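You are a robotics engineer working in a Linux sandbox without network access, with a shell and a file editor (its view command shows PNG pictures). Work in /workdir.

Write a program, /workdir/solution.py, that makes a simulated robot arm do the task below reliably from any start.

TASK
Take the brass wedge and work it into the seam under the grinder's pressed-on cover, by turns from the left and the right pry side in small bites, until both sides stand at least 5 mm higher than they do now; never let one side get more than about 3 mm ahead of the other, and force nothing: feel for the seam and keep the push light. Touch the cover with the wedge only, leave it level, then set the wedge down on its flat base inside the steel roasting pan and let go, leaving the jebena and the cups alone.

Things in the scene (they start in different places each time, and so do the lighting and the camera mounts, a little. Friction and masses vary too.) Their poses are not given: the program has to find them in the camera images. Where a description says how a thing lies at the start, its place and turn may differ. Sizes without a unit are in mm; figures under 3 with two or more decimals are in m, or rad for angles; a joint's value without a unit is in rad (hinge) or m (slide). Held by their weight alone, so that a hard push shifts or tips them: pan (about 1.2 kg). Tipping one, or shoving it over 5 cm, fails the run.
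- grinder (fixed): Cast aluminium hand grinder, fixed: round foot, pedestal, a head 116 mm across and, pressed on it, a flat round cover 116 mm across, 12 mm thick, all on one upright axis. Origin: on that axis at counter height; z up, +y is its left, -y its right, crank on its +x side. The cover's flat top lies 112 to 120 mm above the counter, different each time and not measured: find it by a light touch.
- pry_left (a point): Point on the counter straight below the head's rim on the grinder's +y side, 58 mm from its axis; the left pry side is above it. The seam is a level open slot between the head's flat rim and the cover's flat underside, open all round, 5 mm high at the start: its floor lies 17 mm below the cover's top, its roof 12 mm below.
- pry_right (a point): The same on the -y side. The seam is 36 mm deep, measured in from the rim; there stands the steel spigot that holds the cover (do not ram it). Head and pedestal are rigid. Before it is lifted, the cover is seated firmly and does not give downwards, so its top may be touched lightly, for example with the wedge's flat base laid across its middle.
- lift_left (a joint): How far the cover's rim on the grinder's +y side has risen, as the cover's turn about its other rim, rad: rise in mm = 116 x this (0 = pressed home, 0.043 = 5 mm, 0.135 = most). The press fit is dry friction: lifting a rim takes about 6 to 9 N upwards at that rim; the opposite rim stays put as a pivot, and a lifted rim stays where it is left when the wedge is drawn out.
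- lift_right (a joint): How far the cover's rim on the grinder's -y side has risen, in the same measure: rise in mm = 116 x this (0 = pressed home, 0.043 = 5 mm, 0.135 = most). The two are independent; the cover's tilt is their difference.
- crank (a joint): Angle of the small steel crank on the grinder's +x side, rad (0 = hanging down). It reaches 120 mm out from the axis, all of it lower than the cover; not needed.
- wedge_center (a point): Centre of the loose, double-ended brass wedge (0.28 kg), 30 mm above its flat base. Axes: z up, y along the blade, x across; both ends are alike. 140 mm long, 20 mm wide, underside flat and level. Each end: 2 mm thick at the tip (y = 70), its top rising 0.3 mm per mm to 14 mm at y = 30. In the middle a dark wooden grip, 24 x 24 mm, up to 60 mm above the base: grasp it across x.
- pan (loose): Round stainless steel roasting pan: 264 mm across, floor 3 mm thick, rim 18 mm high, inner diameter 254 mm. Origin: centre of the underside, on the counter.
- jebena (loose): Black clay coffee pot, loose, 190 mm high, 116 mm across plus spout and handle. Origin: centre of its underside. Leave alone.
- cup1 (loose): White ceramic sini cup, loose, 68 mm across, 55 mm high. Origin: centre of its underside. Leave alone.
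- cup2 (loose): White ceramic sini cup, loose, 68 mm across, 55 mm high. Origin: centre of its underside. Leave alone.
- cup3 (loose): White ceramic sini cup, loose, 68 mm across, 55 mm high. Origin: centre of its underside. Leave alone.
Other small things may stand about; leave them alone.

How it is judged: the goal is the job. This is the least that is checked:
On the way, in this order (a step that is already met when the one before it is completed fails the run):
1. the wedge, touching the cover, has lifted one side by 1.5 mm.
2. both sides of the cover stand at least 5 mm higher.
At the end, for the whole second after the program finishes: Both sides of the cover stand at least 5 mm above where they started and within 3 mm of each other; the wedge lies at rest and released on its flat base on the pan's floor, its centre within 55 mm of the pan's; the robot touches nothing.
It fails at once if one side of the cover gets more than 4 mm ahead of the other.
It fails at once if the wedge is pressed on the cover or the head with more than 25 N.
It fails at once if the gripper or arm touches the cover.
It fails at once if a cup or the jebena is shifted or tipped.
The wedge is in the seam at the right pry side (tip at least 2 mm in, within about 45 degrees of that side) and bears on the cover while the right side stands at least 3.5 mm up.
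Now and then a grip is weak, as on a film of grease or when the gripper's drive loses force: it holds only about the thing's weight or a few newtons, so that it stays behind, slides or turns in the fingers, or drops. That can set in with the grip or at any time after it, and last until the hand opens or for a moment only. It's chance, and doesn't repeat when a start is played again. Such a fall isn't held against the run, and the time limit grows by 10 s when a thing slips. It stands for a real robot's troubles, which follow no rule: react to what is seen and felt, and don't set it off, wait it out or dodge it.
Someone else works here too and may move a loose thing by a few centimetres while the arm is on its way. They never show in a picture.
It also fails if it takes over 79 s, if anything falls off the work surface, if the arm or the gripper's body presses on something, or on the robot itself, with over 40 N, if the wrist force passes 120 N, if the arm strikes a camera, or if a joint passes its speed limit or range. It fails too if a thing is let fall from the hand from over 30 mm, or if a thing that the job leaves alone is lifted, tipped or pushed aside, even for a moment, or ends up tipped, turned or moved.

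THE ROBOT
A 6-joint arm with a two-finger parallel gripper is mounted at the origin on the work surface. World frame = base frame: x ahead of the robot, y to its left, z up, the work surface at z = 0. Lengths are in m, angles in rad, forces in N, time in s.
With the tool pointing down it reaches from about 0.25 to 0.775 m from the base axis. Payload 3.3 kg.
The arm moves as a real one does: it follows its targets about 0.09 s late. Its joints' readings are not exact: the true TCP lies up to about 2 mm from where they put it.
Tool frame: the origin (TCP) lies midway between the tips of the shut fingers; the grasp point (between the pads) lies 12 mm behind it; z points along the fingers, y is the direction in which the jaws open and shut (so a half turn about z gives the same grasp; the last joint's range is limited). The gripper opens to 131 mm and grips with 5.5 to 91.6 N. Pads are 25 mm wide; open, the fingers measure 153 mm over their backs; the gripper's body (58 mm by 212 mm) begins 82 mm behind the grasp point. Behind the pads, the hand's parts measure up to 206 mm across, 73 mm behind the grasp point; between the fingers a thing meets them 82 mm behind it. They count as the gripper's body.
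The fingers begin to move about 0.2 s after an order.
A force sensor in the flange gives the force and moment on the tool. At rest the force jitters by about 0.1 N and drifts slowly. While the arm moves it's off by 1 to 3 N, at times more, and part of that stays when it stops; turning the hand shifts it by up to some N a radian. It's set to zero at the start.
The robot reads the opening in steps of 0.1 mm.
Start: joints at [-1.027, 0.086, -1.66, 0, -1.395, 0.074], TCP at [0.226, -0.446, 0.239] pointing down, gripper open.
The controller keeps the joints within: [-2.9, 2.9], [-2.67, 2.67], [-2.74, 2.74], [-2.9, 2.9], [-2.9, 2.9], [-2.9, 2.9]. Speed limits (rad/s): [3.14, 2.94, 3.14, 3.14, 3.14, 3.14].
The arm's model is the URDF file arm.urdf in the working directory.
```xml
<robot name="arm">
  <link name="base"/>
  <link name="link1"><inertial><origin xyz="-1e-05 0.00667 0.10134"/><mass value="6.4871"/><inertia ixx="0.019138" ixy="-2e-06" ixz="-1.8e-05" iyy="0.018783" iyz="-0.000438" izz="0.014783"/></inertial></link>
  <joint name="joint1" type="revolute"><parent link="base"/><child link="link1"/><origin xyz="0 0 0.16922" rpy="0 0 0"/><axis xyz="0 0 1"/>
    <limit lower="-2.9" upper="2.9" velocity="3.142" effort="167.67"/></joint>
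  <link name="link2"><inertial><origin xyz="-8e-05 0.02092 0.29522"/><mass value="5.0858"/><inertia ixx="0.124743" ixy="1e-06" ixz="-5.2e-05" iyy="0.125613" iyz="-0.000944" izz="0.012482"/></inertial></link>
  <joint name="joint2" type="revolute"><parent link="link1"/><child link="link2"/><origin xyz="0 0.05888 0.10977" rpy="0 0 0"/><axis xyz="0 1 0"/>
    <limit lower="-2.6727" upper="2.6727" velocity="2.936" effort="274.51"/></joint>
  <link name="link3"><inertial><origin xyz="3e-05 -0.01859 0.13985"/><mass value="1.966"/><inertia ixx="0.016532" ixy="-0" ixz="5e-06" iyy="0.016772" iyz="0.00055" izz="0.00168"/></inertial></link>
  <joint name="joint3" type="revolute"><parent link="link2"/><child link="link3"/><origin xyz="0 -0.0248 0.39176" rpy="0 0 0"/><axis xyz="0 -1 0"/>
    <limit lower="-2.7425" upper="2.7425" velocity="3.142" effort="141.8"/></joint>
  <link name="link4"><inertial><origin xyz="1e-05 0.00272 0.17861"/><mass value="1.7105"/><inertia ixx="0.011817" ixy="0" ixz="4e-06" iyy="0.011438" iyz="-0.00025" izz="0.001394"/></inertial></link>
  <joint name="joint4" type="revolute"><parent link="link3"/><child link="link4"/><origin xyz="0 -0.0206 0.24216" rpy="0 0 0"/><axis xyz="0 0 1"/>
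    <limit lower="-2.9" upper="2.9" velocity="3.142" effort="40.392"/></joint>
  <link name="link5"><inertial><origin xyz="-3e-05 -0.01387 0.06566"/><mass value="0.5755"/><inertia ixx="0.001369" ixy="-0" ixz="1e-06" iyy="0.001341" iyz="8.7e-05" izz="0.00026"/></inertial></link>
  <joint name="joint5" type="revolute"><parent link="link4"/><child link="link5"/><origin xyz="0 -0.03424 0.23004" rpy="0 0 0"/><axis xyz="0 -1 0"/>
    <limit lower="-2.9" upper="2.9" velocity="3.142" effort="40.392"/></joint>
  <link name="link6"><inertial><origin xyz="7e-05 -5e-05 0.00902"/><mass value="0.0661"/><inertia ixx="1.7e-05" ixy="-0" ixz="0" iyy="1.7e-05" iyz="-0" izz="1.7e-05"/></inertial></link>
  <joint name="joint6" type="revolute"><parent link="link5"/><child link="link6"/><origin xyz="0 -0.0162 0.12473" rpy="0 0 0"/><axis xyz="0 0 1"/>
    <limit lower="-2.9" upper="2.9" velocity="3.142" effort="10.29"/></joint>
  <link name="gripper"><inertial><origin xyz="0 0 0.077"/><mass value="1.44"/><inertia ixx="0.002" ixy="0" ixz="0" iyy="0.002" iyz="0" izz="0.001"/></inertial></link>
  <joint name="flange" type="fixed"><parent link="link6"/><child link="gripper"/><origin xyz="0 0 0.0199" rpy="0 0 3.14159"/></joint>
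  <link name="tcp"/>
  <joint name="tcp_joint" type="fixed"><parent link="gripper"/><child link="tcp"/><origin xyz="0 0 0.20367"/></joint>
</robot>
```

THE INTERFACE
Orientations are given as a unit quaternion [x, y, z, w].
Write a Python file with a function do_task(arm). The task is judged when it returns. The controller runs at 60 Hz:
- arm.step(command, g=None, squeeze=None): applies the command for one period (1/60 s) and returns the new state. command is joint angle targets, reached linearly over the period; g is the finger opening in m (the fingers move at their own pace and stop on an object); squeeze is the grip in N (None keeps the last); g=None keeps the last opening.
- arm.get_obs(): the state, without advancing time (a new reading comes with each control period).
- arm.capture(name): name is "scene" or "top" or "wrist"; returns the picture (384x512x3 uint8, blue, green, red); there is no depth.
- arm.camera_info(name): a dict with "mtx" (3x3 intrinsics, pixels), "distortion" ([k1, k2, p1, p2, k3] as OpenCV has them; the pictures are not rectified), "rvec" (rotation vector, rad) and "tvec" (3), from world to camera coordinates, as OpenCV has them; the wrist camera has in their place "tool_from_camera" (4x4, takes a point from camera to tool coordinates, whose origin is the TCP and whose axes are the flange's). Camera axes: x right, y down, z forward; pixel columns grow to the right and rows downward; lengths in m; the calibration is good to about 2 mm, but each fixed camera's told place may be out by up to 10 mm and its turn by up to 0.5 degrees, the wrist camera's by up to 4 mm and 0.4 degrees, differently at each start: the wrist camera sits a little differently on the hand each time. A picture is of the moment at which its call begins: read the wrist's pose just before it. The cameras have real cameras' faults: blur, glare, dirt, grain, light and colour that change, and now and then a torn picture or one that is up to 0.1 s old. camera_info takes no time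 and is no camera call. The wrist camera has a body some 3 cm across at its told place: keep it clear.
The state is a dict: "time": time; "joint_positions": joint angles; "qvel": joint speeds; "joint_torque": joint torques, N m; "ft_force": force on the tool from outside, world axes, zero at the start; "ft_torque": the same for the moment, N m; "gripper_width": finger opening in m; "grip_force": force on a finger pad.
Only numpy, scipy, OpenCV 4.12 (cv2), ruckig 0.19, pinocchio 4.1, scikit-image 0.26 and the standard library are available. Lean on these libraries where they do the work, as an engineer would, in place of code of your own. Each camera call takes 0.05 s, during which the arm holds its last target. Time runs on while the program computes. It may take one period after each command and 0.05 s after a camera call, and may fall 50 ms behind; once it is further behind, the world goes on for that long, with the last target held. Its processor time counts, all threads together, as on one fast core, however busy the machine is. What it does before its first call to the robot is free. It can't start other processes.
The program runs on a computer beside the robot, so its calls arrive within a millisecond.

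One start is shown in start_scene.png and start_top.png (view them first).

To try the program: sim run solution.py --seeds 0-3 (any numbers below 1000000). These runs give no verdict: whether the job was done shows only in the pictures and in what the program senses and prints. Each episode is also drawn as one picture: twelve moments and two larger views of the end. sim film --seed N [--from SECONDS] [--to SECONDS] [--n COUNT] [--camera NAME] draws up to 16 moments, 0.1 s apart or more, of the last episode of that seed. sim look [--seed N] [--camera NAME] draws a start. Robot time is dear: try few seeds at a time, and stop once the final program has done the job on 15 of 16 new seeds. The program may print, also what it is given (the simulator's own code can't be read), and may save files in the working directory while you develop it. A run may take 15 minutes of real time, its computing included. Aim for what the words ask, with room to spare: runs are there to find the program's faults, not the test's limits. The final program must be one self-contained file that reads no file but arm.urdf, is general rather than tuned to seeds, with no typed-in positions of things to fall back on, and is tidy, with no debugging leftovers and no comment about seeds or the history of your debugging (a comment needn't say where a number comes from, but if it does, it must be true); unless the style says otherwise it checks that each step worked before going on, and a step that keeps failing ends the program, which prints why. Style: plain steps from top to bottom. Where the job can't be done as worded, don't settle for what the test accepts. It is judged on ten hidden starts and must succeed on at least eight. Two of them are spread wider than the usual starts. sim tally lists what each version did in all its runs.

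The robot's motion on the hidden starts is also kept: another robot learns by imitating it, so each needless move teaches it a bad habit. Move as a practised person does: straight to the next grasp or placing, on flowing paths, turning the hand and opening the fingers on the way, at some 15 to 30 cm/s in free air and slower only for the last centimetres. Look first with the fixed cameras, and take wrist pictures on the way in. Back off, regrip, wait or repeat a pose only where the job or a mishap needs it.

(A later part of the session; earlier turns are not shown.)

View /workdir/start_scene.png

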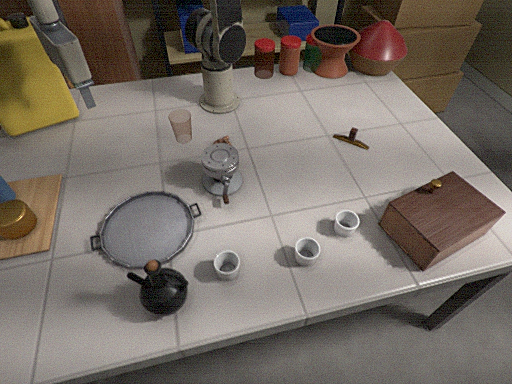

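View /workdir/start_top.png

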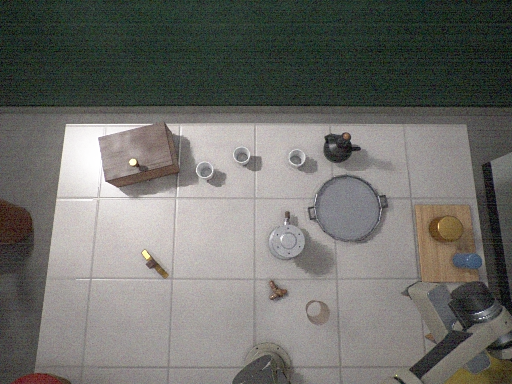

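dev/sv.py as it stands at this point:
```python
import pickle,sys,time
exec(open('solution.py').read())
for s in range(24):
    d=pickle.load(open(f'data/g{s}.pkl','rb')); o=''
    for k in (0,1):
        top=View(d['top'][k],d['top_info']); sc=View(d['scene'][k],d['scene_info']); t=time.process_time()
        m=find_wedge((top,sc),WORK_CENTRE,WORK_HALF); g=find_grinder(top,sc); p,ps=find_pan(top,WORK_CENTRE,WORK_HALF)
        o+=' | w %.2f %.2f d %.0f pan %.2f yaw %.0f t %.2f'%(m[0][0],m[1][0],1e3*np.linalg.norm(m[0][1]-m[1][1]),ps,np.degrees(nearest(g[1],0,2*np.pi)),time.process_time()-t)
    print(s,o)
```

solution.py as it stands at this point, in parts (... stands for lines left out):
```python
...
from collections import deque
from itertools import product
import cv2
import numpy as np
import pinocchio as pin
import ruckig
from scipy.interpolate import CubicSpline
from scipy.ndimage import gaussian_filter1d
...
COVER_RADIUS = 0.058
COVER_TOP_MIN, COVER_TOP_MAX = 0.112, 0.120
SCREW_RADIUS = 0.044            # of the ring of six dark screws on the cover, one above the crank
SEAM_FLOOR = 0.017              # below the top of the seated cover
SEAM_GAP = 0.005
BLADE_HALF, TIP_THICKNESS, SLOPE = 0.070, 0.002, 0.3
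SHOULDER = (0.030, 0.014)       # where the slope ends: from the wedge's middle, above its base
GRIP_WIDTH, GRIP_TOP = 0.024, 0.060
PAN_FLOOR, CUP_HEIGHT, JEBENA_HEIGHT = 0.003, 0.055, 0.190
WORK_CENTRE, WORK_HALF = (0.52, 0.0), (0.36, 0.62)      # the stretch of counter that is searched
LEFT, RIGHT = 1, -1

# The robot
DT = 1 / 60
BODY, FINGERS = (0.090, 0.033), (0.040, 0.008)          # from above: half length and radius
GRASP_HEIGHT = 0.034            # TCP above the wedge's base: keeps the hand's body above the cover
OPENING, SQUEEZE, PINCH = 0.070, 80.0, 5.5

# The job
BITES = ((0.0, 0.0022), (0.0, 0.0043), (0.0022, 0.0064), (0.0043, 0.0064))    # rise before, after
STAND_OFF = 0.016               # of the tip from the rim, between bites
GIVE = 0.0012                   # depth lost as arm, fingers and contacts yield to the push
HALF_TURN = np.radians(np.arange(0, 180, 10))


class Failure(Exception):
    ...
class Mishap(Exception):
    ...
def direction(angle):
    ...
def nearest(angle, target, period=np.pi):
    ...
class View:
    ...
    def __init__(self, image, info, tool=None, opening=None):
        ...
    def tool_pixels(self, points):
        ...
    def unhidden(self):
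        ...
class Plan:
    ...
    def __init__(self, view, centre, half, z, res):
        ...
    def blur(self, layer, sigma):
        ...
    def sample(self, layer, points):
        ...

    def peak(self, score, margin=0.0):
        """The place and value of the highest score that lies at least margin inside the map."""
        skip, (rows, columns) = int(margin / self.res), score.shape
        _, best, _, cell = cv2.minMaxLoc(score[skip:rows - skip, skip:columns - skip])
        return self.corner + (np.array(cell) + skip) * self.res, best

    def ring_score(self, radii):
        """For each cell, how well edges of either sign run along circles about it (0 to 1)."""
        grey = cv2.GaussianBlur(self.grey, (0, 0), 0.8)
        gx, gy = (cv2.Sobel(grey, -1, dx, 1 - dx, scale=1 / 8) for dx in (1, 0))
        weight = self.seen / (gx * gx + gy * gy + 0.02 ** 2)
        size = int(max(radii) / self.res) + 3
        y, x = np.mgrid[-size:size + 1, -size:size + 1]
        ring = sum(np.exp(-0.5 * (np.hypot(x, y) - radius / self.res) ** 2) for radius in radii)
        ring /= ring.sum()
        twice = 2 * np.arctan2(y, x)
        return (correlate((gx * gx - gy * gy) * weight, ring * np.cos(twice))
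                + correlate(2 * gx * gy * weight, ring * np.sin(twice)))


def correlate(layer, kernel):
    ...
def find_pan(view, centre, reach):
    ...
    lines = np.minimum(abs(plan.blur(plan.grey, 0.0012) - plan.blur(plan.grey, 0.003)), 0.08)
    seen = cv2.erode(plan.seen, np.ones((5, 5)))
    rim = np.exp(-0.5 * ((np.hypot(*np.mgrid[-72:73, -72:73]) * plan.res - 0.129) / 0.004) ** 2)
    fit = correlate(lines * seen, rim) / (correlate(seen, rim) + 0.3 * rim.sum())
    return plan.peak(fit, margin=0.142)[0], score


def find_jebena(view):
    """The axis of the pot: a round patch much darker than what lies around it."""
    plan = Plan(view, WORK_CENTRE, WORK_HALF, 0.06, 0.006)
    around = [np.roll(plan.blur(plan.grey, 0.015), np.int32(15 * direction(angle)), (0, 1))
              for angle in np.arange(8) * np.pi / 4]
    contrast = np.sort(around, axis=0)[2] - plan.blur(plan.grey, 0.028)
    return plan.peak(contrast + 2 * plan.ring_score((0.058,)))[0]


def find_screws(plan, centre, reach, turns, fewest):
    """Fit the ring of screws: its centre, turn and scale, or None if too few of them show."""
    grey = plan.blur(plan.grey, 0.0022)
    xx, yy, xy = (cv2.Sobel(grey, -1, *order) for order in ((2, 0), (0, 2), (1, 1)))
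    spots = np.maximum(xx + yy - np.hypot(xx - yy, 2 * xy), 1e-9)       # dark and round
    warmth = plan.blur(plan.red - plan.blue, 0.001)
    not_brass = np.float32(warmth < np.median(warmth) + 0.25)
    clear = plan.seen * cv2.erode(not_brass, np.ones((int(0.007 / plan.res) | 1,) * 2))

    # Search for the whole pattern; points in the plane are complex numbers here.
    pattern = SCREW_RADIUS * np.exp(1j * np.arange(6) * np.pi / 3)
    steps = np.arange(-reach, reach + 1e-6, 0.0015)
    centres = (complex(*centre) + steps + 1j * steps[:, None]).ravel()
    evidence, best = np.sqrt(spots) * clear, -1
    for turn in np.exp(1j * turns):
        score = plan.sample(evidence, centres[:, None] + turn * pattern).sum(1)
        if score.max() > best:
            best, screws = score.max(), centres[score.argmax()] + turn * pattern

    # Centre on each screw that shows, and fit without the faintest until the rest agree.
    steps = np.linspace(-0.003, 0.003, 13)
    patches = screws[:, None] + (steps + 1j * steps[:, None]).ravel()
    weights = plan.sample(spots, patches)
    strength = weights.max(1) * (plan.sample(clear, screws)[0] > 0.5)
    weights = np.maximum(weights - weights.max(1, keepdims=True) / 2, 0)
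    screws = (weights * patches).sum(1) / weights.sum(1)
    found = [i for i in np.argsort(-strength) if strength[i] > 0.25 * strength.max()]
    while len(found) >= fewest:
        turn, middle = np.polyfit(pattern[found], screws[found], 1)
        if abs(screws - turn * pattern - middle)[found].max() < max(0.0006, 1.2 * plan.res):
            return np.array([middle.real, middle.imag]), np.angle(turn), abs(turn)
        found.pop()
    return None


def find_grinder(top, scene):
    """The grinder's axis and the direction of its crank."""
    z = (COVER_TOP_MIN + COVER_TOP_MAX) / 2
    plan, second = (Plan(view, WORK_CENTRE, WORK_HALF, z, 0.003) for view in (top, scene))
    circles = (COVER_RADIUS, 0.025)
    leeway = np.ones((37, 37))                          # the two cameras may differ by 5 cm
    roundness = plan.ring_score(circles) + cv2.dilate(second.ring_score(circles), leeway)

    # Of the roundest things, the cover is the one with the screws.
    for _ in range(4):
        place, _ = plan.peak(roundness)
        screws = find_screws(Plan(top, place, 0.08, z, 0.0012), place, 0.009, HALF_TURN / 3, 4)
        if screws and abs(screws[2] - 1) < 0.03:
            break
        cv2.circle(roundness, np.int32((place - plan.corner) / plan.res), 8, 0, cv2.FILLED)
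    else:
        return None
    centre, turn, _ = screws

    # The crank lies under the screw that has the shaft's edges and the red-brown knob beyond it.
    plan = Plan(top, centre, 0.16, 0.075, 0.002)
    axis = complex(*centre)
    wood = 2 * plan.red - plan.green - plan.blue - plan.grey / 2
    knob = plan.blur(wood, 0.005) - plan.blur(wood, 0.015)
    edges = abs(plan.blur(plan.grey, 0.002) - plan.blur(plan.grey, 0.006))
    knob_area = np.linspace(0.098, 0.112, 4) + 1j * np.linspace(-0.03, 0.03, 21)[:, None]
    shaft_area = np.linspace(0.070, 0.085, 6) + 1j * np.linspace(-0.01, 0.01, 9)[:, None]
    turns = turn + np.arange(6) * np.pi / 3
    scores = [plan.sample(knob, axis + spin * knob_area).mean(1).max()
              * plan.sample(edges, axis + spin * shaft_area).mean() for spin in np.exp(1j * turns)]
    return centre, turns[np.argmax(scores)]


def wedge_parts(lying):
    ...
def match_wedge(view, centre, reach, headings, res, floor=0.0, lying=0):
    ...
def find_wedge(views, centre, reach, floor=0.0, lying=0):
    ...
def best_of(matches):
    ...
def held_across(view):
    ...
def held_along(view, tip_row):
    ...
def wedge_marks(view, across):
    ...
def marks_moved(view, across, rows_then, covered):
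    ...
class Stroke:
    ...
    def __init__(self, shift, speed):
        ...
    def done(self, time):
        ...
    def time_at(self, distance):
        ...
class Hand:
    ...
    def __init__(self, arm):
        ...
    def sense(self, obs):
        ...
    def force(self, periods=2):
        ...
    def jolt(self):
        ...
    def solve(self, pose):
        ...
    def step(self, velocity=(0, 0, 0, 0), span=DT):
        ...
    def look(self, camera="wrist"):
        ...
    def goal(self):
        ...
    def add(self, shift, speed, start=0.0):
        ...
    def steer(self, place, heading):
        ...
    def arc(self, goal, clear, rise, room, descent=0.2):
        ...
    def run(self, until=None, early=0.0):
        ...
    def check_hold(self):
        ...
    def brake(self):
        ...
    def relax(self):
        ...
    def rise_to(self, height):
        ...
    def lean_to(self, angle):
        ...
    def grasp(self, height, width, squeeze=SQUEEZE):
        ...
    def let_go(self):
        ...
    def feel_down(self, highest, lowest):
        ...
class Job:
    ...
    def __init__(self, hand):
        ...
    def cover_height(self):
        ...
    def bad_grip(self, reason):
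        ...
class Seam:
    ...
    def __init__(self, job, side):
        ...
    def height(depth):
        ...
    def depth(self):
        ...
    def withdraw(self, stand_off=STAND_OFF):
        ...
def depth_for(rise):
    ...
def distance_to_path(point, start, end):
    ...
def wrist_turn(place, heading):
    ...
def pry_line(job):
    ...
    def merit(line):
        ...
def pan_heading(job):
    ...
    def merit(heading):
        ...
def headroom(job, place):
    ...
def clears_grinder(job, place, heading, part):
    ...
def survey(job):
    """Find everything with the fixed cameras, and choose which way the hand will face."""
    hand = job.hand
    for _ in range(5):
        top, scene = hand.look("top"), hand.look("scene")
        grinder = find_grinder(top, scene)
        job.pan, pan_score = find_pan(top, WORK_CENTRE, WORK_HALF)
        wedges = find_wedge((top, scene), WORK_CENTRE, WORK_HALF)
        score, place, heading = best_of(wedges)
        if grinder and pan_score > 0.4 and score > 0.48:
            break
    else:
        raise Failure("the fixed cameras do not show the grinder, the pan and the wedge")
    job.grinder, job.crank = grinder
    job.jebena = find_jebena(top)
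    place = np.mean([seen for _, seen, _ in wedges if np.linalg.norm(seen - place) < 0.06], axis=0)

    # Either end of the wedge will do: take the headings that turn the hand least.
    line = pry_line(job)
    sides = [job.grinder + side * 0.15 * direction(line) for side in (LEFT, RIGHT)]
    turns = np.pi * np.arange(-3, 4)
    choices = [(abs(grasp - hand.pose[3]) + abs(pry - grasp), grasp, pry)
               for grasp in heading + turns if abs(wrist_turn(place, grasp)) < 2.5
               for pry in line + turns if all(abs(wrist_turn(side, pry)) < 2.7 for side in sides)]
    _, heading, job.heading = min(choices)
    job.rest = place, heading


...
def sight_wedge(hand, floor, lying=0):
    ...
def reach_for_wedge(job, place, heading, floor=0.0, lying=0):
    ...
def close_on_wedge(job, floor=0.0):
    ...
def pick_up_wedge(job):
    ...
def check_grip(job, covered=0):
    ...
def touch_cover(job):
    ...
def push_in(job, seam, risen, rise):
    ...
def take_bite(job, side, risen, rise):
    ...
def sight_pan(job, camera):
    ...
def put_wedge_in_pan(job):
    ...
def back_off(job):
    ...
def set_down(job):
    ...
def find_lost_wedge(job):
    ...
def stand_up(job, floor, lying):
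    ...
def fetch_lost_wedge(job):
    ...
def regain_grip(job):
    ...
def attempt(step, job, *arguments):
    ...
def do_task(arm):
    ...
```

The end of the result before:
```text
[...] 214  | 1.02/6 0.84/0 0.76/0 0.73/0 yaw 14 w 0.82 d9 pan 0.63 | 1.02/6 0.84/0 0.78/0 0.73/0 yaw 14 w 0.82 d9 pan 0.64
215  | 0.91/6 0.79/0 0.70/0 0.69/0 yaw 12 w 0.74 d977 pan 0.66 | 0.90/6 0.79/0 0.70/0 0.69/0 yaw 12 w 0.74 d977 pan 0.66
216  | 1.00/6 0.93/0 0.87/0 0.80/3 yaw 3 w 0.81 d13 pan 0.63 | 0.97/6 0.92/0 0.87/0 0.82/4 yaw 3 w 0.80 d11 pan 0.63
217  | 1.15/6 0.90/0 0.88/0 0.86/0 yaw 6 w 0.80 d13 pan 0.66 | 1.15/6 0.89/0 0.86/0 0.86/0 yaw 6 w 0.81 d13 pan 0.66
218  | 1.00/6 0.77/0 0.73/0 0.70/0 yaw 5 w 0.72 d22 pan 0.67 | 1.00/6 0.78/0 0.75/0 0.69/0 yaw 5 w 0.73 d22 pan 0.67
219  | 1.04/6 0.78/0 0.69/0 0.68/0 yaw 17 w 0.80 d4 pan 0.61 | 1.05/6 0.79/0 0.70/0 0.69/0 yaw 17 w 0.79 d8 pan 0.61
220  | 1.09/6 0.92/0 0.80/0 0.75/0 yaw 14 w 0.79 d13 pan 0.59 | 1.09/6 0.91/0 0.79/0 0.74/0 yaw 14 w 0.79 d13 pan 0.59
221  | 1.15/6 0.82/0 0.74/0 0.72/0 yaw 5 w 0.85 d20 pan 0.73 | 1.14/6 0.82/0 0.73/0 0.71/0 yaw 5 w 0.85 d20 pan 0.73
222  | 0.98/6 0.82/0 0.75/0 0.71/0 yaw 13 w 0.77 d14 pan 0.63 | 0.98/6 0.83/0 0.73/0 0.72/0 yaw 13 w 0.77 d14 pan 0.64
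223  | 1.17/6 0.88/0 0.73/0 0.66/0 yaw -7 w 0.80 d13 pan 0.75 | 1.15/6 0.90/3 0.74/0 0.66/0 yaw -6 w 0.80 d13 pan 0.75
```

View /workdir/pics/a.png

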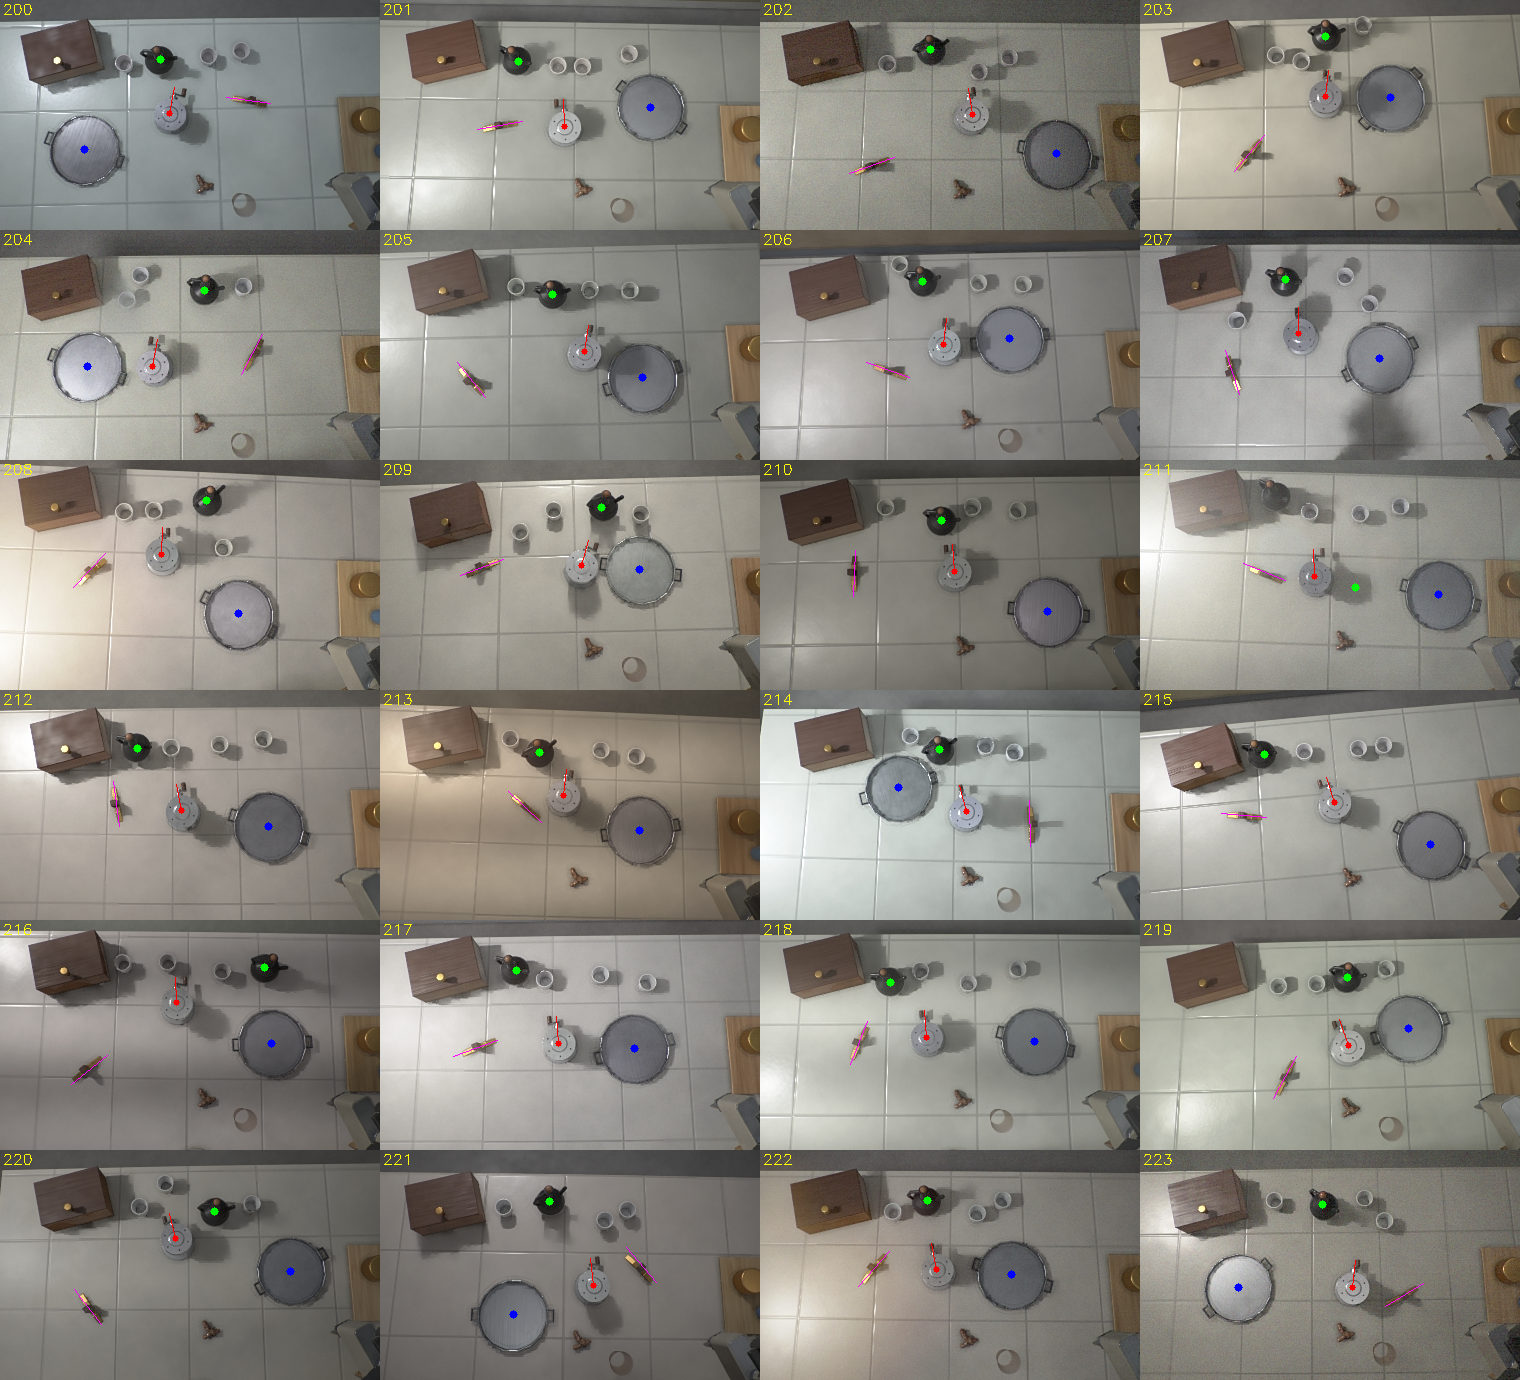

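```bash
cd /workdir && sed -i 's|HALF_TURN / 3, 4)|HALF_TURN / 3, 5)|' solution.py && cat > dev/sv6.py <<'E'
import pickle,sys,time,os
exec(open('solution.py').read())
def jmap(view,z):
    plan = Plan(view, WORK_CENTRE, WORK_HALF, z, 0.006)
    around = [np.roll(plan.blur(plan.grey, 0.015), np.int32(15 * direction(angle)), (0, 1)) for angle in np.arange(8) * np.pi / 4]
    contrast = np.sort(around, axis=0)[2] - plan.blur(plan.grey, 0.028)
    return plan, contrast + 2 * plan.ring_score((0.058,))
def two(plan,t):
    p,q=plan.peak(t); t=t.copy(); cv2.circle(t,np.int32((p-plan.corner)/plan.res),16,0,-1); return p,q,plan.peak(t)[1]
for s in list(range(24))+[110]+list(range(200,224)):
    d=pickle.load(open(f'data/g{s}.pkl','rb')); k=0
    top=View(d['top'][k],d['top_info']); sc=View(d['scene'][k],d['scene_info'])
    g=find_grinder(top,sc); h=find_grinder(sc,top)
    p,ps=find_pan(top,WORK_CENTRE,WORK_HALF); p2,ps2=find_pan(sc,WORK_CENTRE,WORK_HALF)
    plan,a=jmap(top,.06); _,b=jmap(sc,.06)
    j1,q1,r1=two(plan,a); j2,q2,r2=two(plan,a+cv2.dilate(b,np.ones((15,15))))
    print(s,'grinder(scene)',h and (round(1e3*np.linalg.norm(g[0]-h[0])),round(np.degrees(nearest(h[1]-g[1],0,2*np.pi)))),'pan(scene) d%.0f %.2f'%(1e3*np.linalg.norm(p-p2),ps2),'jeb top %.2f/%.2f both %.2f/%.2f d%.0f'%(q1,r1,q2,r2,1e3*np.linalg.norm(j1-j2)),j2.round(2))
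E
python dev/sv6.py
```

```text
0 grinder(scene) (21, 0) pan(scene) d10 0.64 jeb top 2.06/1.02 both 4.36/1.95 d0 [ 0.81 -0.08]
1 grinder(scene) (19, 0) pan(scene) d32 0.73 jeb top 1.54/1.23 both 2.80/2.01 d0 [0.86 0.11]
2 grinder(scene) (8, 0) pan(scene) d8 0.58 jeb top 2.22/1.15 both 4.08/2.31 d0 [ 0.8  -0.08]
3 grinder(scene) (5, 0) pan(scene) d10 0.64 jeb top 2.11/1.18 both 3.98/2.33 d0 [ 0.72 -0.19]
4 grinder(scene) (8, 1) pan(scene) d13 0.66 jeb top 2.12/0.95 both 3.99/1.99 d0 [ 0.76 -0.23]
5 grinder(scene) (3, 1) pan(scene) d20 0.65 jeb top 2.02/1.50 both 3.94/2.94 d0 [ 0.78 -0.1 ]
6 grinder(scene) (4, -120) pan(scene) d11 0.69 jeb top 2.02/0.91 both 4.09/1.98 d0 [ 0.78 -0.21]
7 grinder(scene) (6, 0) pan(scene) d6 0.74 jeb top 2.04/1.06 both 4.29/2.12 d0 [ 0.8  -0.25]
8 grinder(scene) (16, 0) pan(scene) d22 0.65 jeb top 2.02/1.00 both 3.81/2.03 d0 [ 0.75 -0.2 ]
9 grinder(scene) (18, -120) pan(scene) d17 0.62 jeb top 2.13/1.23 both 3.95/2.51 d0 [ 0.82 -0.1 ]
10 grinder(scene) (8, -180) pan(scene) d12 0.65 jeb top 1.74/0.99 both 3.74/1.82 d0 [0.77 0.2 ]
11 grinder(scene) (11, 0) pan(scene) d24 0.66 jeb top 1.49/0.99 both 3.06/2.24 d0 [0.75 0.22]
12 grinder(scene) (11, 0) pan(scene) d26 0.63 jeb top 2.25/1.35 both 3.91/2.38 d0 [0.79 0.13]
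13 grinder(scene) (12, -1) pan(scene) d16 0.64 jeb top 2.06/1.39 both 4.21/2.68 d0 [ 0.81 -0.22]
14 grinder(scene) (4, 0) pan(scene) d11 0.73 jeb top 2.38/1.28 both 4.44/2.58 d0 [0.8  0.08]
15 grinder(scene) (4, 0) pan(scene) d14 0.67 jeb top 2.34/1.43 both 4.32/2.47 d0 [ 0.79 -0.22]
16 grinder(scene) (21, 0) pan(scene) d26 0.69 jeb top 2.06/0.88 both 3.28/1.75 d0 [ 0.73 -0.23]
17 grinder(scene) (18, 0) pan(scene) d25 0.70 jeb top 2.07/1.11 both 4.22/2.09 d0 [0.74 0.11]
18 grinder(scene) (8, 0) pan(scene) d18 0.69 jeb top 2.07/0.89 both 3.87/1.72 d0 [0.74 0.13]
19 grinder(scene) (20, 0) pan(scene) d14 0.72 jeb top 2.38/0.85 both 4.37/1.93 d0 [0.74 0.1 ]
20 grinder(scene) (8, -1) pan(scene) d15 0.70 jeb top 1.77/1.15 both 3.59/2.35 d0 [0.69 0.21]
21 grinder(scene) (16, 1) pan(scene) d12 0.67 jeb top 2.30/1.23 both 3.98/2.44 d0 [ 0.8 -0.1]
22 grinder(scene) (12, 1) pan(scene) d6 0.71 jeb top 1.87/0.86 both 3.93/1.80 d0 [ 0.72 -0.2 ]
23 grinder(scene) (11, 1) pan(scene) d16 0.76 jeb top 1.81/1.29 both 3.94/2.52 d0 [0.78 0.25]
110 grinder(scene) (35, 0) pan(scene) d36 0.69 jeb top 1.86/1.00 both 3.73/2.04 d0 [0.78 0.23]
200 grinder(scene) (9, 0) pan(scene) d17 0.70 jeb top 2.38/1.51 both 4.38/2.25 d0 [0.75 0.11]
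201 grinder(scene) (4, 0) pan(scene) d13 0.73 jeb top 1.89/1.20 both 3.76/2.30 d0 [0.75 0.22]
202 grinder(scene) (3, 0) pan(scene) d6 0.65 jeb top 2.21/1.02 both 4.20/2.49 d0 [0.81 0.08]
203 grinder(scene) (22, 0) pan(scene) d30 0.64 jeb top 1.67/0.94 both 2.85/2.29 d0 [0.84 0.04]
204 grinder(scene) (4, 0) pan(scene) d9 0.77 jeb top 2.23/1.46 both 4.36/2.70 d0 [ 0.78 -0.06]
205 grinder(scene) (13, 0) pan(scene) d12 0.71 jeb top 1.81/1.23 both 3.43/2.35 d0 [0.73 0.1 ]
206 grinder(scene) (2, 0) pan(scene) d8 0.67 jeb top 2.00/1.36 both 4.43/2.28 d0 [0.8  0.13]
207 grinder(scene) None pan(scene) d8 0.63 jeb top 2.24/1.26 both 4.44/2.89 d0 [0.77 0.17]
208 grinder(scene) (9, 0) pan(scene) d7 0.68 jeb top 2.28/0.95 both 4.31/2.10 d0 [ 0.8  -0.06]
209 grinder(scene) (24, 0) pan(scene) d9 0.61 jeb top 2.49/1.35 both 4.23/2.72 d0 [ 0.8 -0.1]
210 grinder(scene) (18, 1) pan(scene) d18 0.67 jeb top 2.26/1.17 both 4.33/2.23 d0 [0.75 0.02]
211 grinder(scene) (3, 1) pan(scene) d14 0.72 jeb top 1.32/1.31 both 2.89/2.83 d362 [0.48 0.07]
212 grinder(scene) (16, 0) pan(scene) d6 0.71 jeb top 1.86/1.08 both 3.38/2.31 d0 [0.76 0.23]
213 grinder(scene) (19, -1) pan(scene) d29 0.64 jeb top 2.06/1.04 both 3.83/1.93 d0 [0.74 0.13]
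214 grinder(scene) (8, 0) pan(scene) d16 0.59 jeb top 2.03/0.84 both 3.81/1.93 d0 [0.75 0.08]
215 grinder(scene) (13, 0) pan(scene) d22 0.68 jeb top 1.65/1.45 both 2.73/2.32 d0 [0.77 0.26]
216 grinder(scene) (12, 0) pan(scene) d16 0.69 jeb top 2.16/1.24 both 4.17/2.70 d0 [ 0.77 -0.26]
217 grinder(scene) (1, 0) pan(scene) d10 0.70 jeb top 2.03/1.17 both 2.98/2.23 d0 [0.78 0.24]
218 grinder(scene) (16, 0) pan(scene) d15 0.72 jeb top 1.67/1.17 both 3.28/2.35 d0 [0.72 0.23]
219 grinder(scene) (10, -1) pan(scene) d13 0.64 jeb top 2.09/1.00 both 3.74/1.81 d0 [ 0.76 -0.04]
220 grinder(scene) (4, 0) pan(scene) d10 0.63 jeb top 2.17/1.11 both 4.06/1.75 d0 [ 0.73 -0.05]
221 grinder(scene) (23, 0) pan(scene) d33 0.68 jeb top 2.48/1.24 both 4.51/1.85 d0 [0.8  0.09]
222 grinder(scene) (8, -2) pan(scene) d14 0.68 jeb top 2.06/0.86 both 4.09/2.05 d0 [0.79 0.12]
223 grinder(scene) (9, 0) pan(scene) d12 0.66 jeb top 2.11/1.18 both 3.86/1.82 d0 [0.77 0.05]
```

```bash
cd /workdir && python - <<'P'
s=open('solution.py').read()
old=s[s.index("def find_jebena(view):"):s.index("def find_screws(")]
new='''def find_jebena(view, second, grinder):
    """The axis of the pot: a round patch, not the grinder, much darker than what lies around it."""
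    plans, scores = [Plan(v, WORK_CENTRE, WORK_HALF, 0.06, 0.006) for v in (view, second)], []
    for plan in plans:
        around = [np.roll(plan.blur(plan.grey, 0.015), np.int32(15 * direction(angle)), (0, 1))
                  for angle in np.arange(8) * np.pi / 4]
        contrast = np.sort(around, axis=0)[2] - plan.blur(plan.grey, 0.028)
        scores.append(contrast + 2 * plan.ring_score((0.058,)))
    score = scores[0] + plans[1].spread(scores[1], CAMERAS_DIFFER)
    plans[0].rule_out(score, grinder, 0.11)
    return plans[0].peak(score)[0]


'''
s=s.replace(old,new)
s=s.replace('''    def ring_score(self, radii):''','''    def spread(self, score, reach):
        """For each cell, the highest score within reach of it."""
        return cv2.dilate(score, np.ones((2 * int(reach / self.res) + 1,) * 2))

    def rule_out(self, score, place, radius):
        cell = np.int32((place - self.corner) / self.res)
        cv2.circle(score, cell, int(radius / self.res), 0, cv2.FILLED)

    def ring_score(self, radii):''')
old=s[s.index("def find_grinder(top, scene):"):s.index("    axis = complex(*centre)")]
new='''def find_grinder(view, second):
    """The grinder's axis and the direction of its crank, or None if it does not show."""
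    z, circles = (COVER_TOP_MIN + COVER_TOP_MAX) / 2, (COVER_RADIUS, 0.025)
    plan, other = (Plan(v, WORK_CENTRE, WORK_HALF, z, 0.003) for v in (view, second))
    roundness = plan.ring_score(circles) + other.spread(other.ring_score(circles), CAMERAS_DIFFER)

    # Of the roundest things, the cover is the one with the screws.
    for _ in range(5):
        place, _ = plan.peak(roundness)
        screws = find_screws(Plan(view, place, 0.08, z, 0.0012), place, 0.009, HALF_TURN / 3, 5)
        if screws and abs(screws[2] - 1) < 0.03:
            break
        plan.rule_out(roundness, place, 0.024)
    else:
        return None
    centre, turn, _ = screws

    # The crank lies under the screw that has the shaft's edges and the red-brown knob beyond it.
    plan = Plan(view, centre, 0.16, 0.075, 0.002)
'''
s=s.replace(old,new)
old=s[s.index("    for _ in range(5):\n        top, scene = hand.look"):s.index("        score, place, heading = best_of(wedges)")]
new='''    for cameras in 3 * [("top", "scene")] + 2 * [("scene", "top")]:
        views = [hand.look(camera) for camera in cameras]
        grinder = find_grinder(*views)
        job.pan, pan_score = find_pan(views[0], WORK_CENTRE, WORK_HALF)
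        wedges = find_wedge(views, WORK_CENTRE, WORK_HALF)
'''
s=s.replace(old,new)
s=s.replace("job.jebena = find_jebena(top)","job.jebena = find_jebena(*views, job.grinder)")
s=s.replace('''OPENING, SQUEEZE, PINCH = 0.070, 80.0, 5.5
''','''OPENING, SQUEEZE, PINCH = 0.070, 80.0, 5.5
CAMERAS_DIFFER = 0.050          # at most, in where the two fixed cameras put the same thing
''')
s=s.replace("""wedges if np.linalg.norm(seen - place) < 0.06], axis=0)""","""wedges
                     if np.linalg.norm(seen - place) < CAMERAS_DIFFER], axis=0)""")
open('solution.py','w').write(s)
P
awk 'length>100' solution.py; cat > dev/sv7.py <<'E'
import pickle,sys,time,os
exec(open('solution.py').read())
_peak=Plan.peak; last=[]
def peak(self,t,margin=0.0):
    last[:]=[self,t]; return _peak(self,t,margin)
Plan.peak=peak
for s in list(range(24))+[110]+list(range(200,224)):
    d=pickle.load(open(f'data/g{s}.pkl','rb')); o=''
    for k in (0,1):
        top=View(d['top'][k],d['top_info']); sc=View(d['scene'][k],d['scene_info'])
        g=find_grinder(top,sc); j=find_jebena(top,sc,g[0]); pl,t=last; q=t.max(); pl.rule_out(t,j,.1)
        o+=' | g %s %4.0f jeb %s %.2f/%.2f'%(g[0].round(3),np.degrees(nearest(g[1],0,2*np.pi)),j.round(2),q,t.max())
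    print(s,o)
E
python dev/sv7.py
```

```text
0  | g [ 0.495 -0.106]  -17 jeb [ 0.81 -0.08] 4.36/1.98 | g [ 0.495 -0.106]  -17 jeb [ 0.81 -0.08] 4.24/2.05
1  | g [0.595 0.061]   15 jeb [0.86 0.11] 2.80/2.14 | g [0.595 0.061]   15 jeb [0.86 0.11] 2.86/2.13
2  | g [ 0.564 -0.029]  -14 jeb [ 0.8  -0.08] 4.08/2.34 | g [ 0.564 -0.03 ]  -14 jeb [ 0.8  -0.08] 4.11/2.32
3  | g [0.559 0.059]    3 jeb [ 0.72 -0.19] 3.98/2.10 | g [0.559 0.059]    3 jeb [ 0.72 -0.19] 3.93/2.14
4  | g [ 0.507 -0.076]  -15 jeb [ 0.76 -0.23] 3.99/2.01 | g [ 0.507 -0.076]  -15 jeb [ 0.76 -0.23] 3.95/1.93
5  | g [0.609 0.032]   -8 jeb [ 0.78 -0.1 ] 3.94/3.03 | g [0.609 0.032]   -8 jeb [ 0.78 -0.1 ] 3.82/3.05
6  | g [ 0.506 -0.138]   -4 jeb [ 0.78 -0.21] 4.09/1.98 | g [ 0.506 -0.138]   -4 jeb [ 0.78 -0.21] 4.10/1.93
7  | g [ 0.584 -0.06 ]   -9 jeb [ 0.8  -0.25] 4.29/2.12 | g [ 0.584 -0.06 ]   -9 jeb [ 0.8  -0.25] 4.26/2.11
8  | g [ 0.499 -0.01 ]   10 jeb [ 0.75 -0.2 ] 3.81/1.82 | g [ 0.499 -0.01 ]   10 jeb [ 0.75 -0.2 ] 3.86/1.82
9  | g [ 0.616 -0.061]    9 jeb [ 0.82 -0.1 ] 3.95/2.51 | g [ 0.616 -0.061]    9 jeb [ 0.82 -0.1 ] 3.95/2.50
10  | g [ 0.454 -0.093]  -12 jeb [0.77 0.2 ] 3.74/1.76 | g [ 0.454 -0.093]  -12 jeb [0.77 0.2 ] 3.76/1.76
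11  | g [ 0.535 -0.039]  -16 jeb [0.75 0.22] 3.06/1.98 | g [ 0.535 -0.039]  -16 jeb [0.75 0.22] 3.04/2.09
12  | g [0.561 0.074]  -11 jeb [0.79 0.13] 3.91/2.47 | g [0.561 0.074]  -11 jeb [0.79 0.13] 3.89/2.48
13  | g [0.609 0.053]   -8 jeb [ 0.81 -0.22] 4.21/2.64 | g [0.609 0.053]   -8 jeb [ 0.81 -0.22] 4.24/2.66
14  | g [ 0.621 -0.022]   13 jeb [0.8  0.08] 4.44/2.59 | g [ 0.621 -0.022]   13 jeb [0.8  0.08] 4.46/2.67
15  | g [0.621 0.052]  -16 jeb [ 0.79 -0.22] 4.32/2.40 | g [0.621 0.052]  -16 jeb [ 0.79 -0.22] 4.35/2.43
16  | g [ 0.491 -0.118]   -5 jeb [ 0.73 -0.23] 3.28/1.75 | g [ 0.491 -0.118]   -5 jeb [ 0.73 -0.23] 3.33/1.74
17  | g [ 0.582 -0.028]   -5 jeb [0.74 0.11] 4.22/1.97 | g [ 0.582 -0.028]   -5 jeb [0.74 0.11] 4.23/2.01
18  | g [ 0.448 -0.04 ]  -14 jeb [0.74 0.13] 3.87/1.60 | g [ 0.448 -0.04 ]  -14 jeb [0.74 0.13] 3.78/1.58
19  | g [ 0.525 -0.059]  -15 jeb [0.74 0.1 ] 4.37/1.93 | g [ 0.525 -0.059]  -15 jeb [0.74 0.1 ] 4.37/1.93
20  | g [0.604 0.082]    1 jeb [0.69 0.21] 3.59/2.47 | g [0.604 0.082]    1 jeb [0.69 0.21] 3.42/2.51
21  | g [0.522 0.096]  -14 jeb [ 0.8 -0.1] 3.98/2.40 | g [0.522 0.096]  -14 jeb [ 0.8 -0.1] 3.96/2.40
22  | g [ 0.539 -0.036]    5 jeb [ 0.72 -0.2 ] 3.93/1.82 | g [ 0.539 -0.036]    5 jeb [ 0.72 -0.2 ] 3.95/2.02
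23  | g [0.61  0.062]  -14 jeb [0.78 0.25] 3.94/2.52 | g [0.61  0.062]  -14 jeb [0.78 0.25] 3.98/2.52
110  | g [0.445 0.002]    0 jeb [0.78 0.23] 3.73/2.04 | g [0.445 0.002]    0 jeb [0.78 0.23] 3.72/2.05
200  | g [0.527 0.077]  -11 jeb [0.75 0.11] 4.38/2.15 | g [0.527 0.077]  -11 jeb [0.75 0.11] 4.38/2.19
201  | g [0.495 0.038]    3 jeb [0.75 0.22] 3.76/2.17 | g [0.495 0.038]    3 jeb [0.75 0.22] 3.77/2.22
202  | g [ 0.547 -0.077]    7 jeb [0.81 0.08] 4.20/2.03 | g [ 0.547 -0.077]    7 jeb [0.81 0.08] 4.22/2.06
203  | g [0.599 0.045]   -9 jeb [0.84 0.04] 2.85/2.09 | g [0.599 0.045]   -9 jeb [0.84 0.04] 2.86/2.09
204  | g [0.481 0.13 ]  -10 jeb [ 0.78 -0.06] 4.36/2.80 | g [0.481 0.13 ]  -10 jeb [ 0.78 -0.06] 4.39/2.80
205  | g [ 0.499 -0.021]  -11 jeb [0.73 0.1 ] 3.43/2.35 | g [ 0.499 -0.021]  -11 jeb [0.73 0.1 ] 3.41/2.36
206  | g [0.544 0.052]   -6 jeb [0.8  0.13] 4.43/2.36 | g [0.544 0.052]   -6 jeb [0.8  0.13] 4.39/2.32
207  | g [0.549 0.114]    3 jeb [0.77 0.17] 4.44/2.89 | g [0.549 0.114]    3 jeb [0.77 0.17] 4.49/2.86
208  | g [0.579 0.102]    1 jeb [ 0.8  -0.06] 4.31/1.69 | g [0.579 0.102]    1 jeb [ 0.8  -0.06] 4.27/1.69
209  | g [ 0.564 -0.013]  -17 jeb [ 0.8 -0.1] 4.23/2.75 | g [ 0.564 -0.013]  -17 jeb [ 0.8 -0.1] 4.18/2.72
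210  | g [ 0.543 -0.022]    4 jeb [0.75 0.02] 4.33/2.32 | g [ 0.543 -0.022]    4 jeb [0.75 0.02] 4.32/2.33
211  | g [0.493 0.071]    5 jeb [0.8  0.23] 2.83/2.24 | g [0.493 0.071]    5 jeb [0.81 0.23] 3.08/2.23
212  | g [0.511 0.063]   10 jeb [0.76 0.23] 3.38/2.31 | g [0.511 0.063]   10 jeb [0.76 0.23] 3.39/2.29
213  | g [0.562 0.032]   -3 jeb [0.74 0.13] 3.83/1.95 | g [0.562 0.032]   -3 jeb [0.74 0.13] 3.82/1.85
214  | g [ 0.503 -0.026]   14 jeb [0.75 0.08] 3.81/1.59 | g [ 0.503 -0.026]   14 jeb [0.75 0.08] 3.76/1.58
215  | g [0.548 0.002]   12 jeb [0.77 0.26] 2.75/2.51 | g [0.548 0.002]   12 jeb [0.77 0.26] 2.77/2.49
216  | g [0.621 0.082]    3 jeb [ 0.77 -0.26] 4.17/2.70 | g [0.621 0.081]    3 jeb [ 0.78 -0.26] 4.33/2.74
217  | g [0.491 0.073]    6 jeb [0.78 0.24] 2.98/2.21 | g [0.491 0.073]    6 jeb [0.78 0.24] 2.99/2.32
218  | g [0.502 0.089]    5 jeb [0.72 0.23] 3.28/2.39 | g [0.502 0.089]    5 jeb [0.72 0.23] 3.27/2.42
219  | g [ 0.49  -0.029]   17 jeb [ 0.76 -0.04] 3.74/1.81 | g [ 0.49  -0.029]   17 jeb [ 0.76 -0.04] 3.71/1.80
220  | g [0.614 0.092]   14 jeb [ 0.73 -0.05] 4.06/1.75 | g [0.614 0.092]   14 jeb [ 0.73 -0.05] 4.14/1.73
221  | g [ 0.464 -0.075]    5 jeb [0.8  0.09] 4.51/1.95 | g [ 0.464 -0.075]    5 jeb [0.8  0.09] 4.52/1.98
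222  | g [0.516 0.073]   13 jeb [0.79 0.12] 4.09/1.77 | g [0.516 0.073]   13 jeb [0.79 0.12] 4.20/1.78
223  | g [ 0.441 -0.055]   -7 jeb [0.77 0.05] 3.86/1.82 | g [ 0.441 -0.055]   -6 jeb [0.77 0.05] 3.88/1.79
```

```bash
cd /workdir && md5sum solution.py && sim run solution.py --seeds 110,213,214,220 | tee -a dev/final_out.txt
```

```text
49886ecdbcd328d0d74ded2f5f2ee779  solution.py
seed 110: ran (42.73 s, 0.16 s of it while the program computed)
  peaks (forces smoothed over 0.04 s; joint_speed as a share of its limit): {'wrist_N': 6.91, 'joint_speed': 0.26}
  printed:
    Left side up 2.2 mm: the cover bore on the wedge from 10.3 to 18.8 mm in, push up to 7.0 N
    At 18.0 s, in take_bite: the wedge has slipped in the fingers
    Right side up 4.3 mm: the cover bore on the wedge from 23.1 to 25.6 mm in, push up to 5.2 N
    Left side up 6.4 mm: the cover bore on the wedge from 18.4 to 32.7 mm in, push up to 5.6 N
    Right side up 6.4 mm: the cover bore on the wedge from 25.4 to 32.7 mm in, push up to 5.9 N
    The wedge stands in the pan, 0 mm from its centre
seed 213: ran (31.82 s, 0.14 s of it while the program computed)
  peaks (forces smoothed over 0.04 s; joint_speed as a share of its limit): {'wrist_N': 12.67, 'joint_speed': 0.52}
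  printed:
    Left side up 2.2 mm: the cover bore on the wedge from 9.9 to 18.6 mm in, push up to 6.5 N
    Right side up 4.3 mm: the cover bore on the wedge from 11.3 to 25.5 mm in, push up to 6.3 N
    Left side up 6.4 mm: the cover bore on the wedge from 18.6 to 32.7 mm in, push up to 6.2 N
    Right side up 6.4 mm: the cover bore on the wedge from 25.2 to 32.6 mm in, push up to 6.7 N
    The wedge stands in the pan, 13 mm from its centre
seed 214: ran (38.9 s, 0.1 s of it while the program computed)
  peaks (forces smoothed over 0.04 s; joint_speed as a share of its limit): {'wrist_N': 10.95, 'joint_speed': 0.6}; upsets: ['wedge was moved 24 mm at 1.3 s']
  printed:
    Right side up 2.2 mm: the cover bore on the wedge from 10.1 to 18.6 mm in, push up to 6.2 N
    At 11.3 s, in take_bite: the wedge has slipped in the fingers
    At 16.3 s, in take_bite: the grip has gone weak
    Left side up 4.3 mm: the cover bore on the wedge from 9.5 to 25.7 mm in, push up to 6.1 N
    Right side up 6.4 mm: the cover bore on the wedge from 18.7 to 32.7 mm in, push up to 5.2 N
    Left side up 6.4 mm: the cover bore on the wedge from 26.8 to 32.8 mm in, push up to 4.7 N
    The wedge stands in the pan, 8 mm from its centre
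seed 220: ran (37.16 s, 0.16 s of it while the program computed)
  peaks (forces smoothed over 0.04 s; joint_speed as a share of its limit): {'wrist_N': 8.08, 'joint_speed': 0.33}
  printed:
    Left side up 2.2 mm: the cover bore on the wedge from 9.6 to 18.5 mm in, push up to 6.1 N
    Right side up 4.3 mm: the cover bore on the wedge from 11.4 to 25.6 mm in, push up to 7.1 N
    Left side up 6.4 mm: the cover bore on the wedge from 18.9 to 32.7 mm in, push up to 6.3 N
    Right side up 6.4 mm: the cover bore on the wedge from 25.5 to 32.6 mm in, push up to 5.8 N
    The wedge stands in the pan, 11 mm from its centre
seed 110 drawn, picture: /workdir/pics/film_100_110.png
seed 213 drawn, picture: /workdir/pics/film_100_213.png
seed 214 drawn, picture: /workdir/pics/film_100_214.png
seed 220 drawn, picture: /workdir/pics/film_100_220.png
4 run
```

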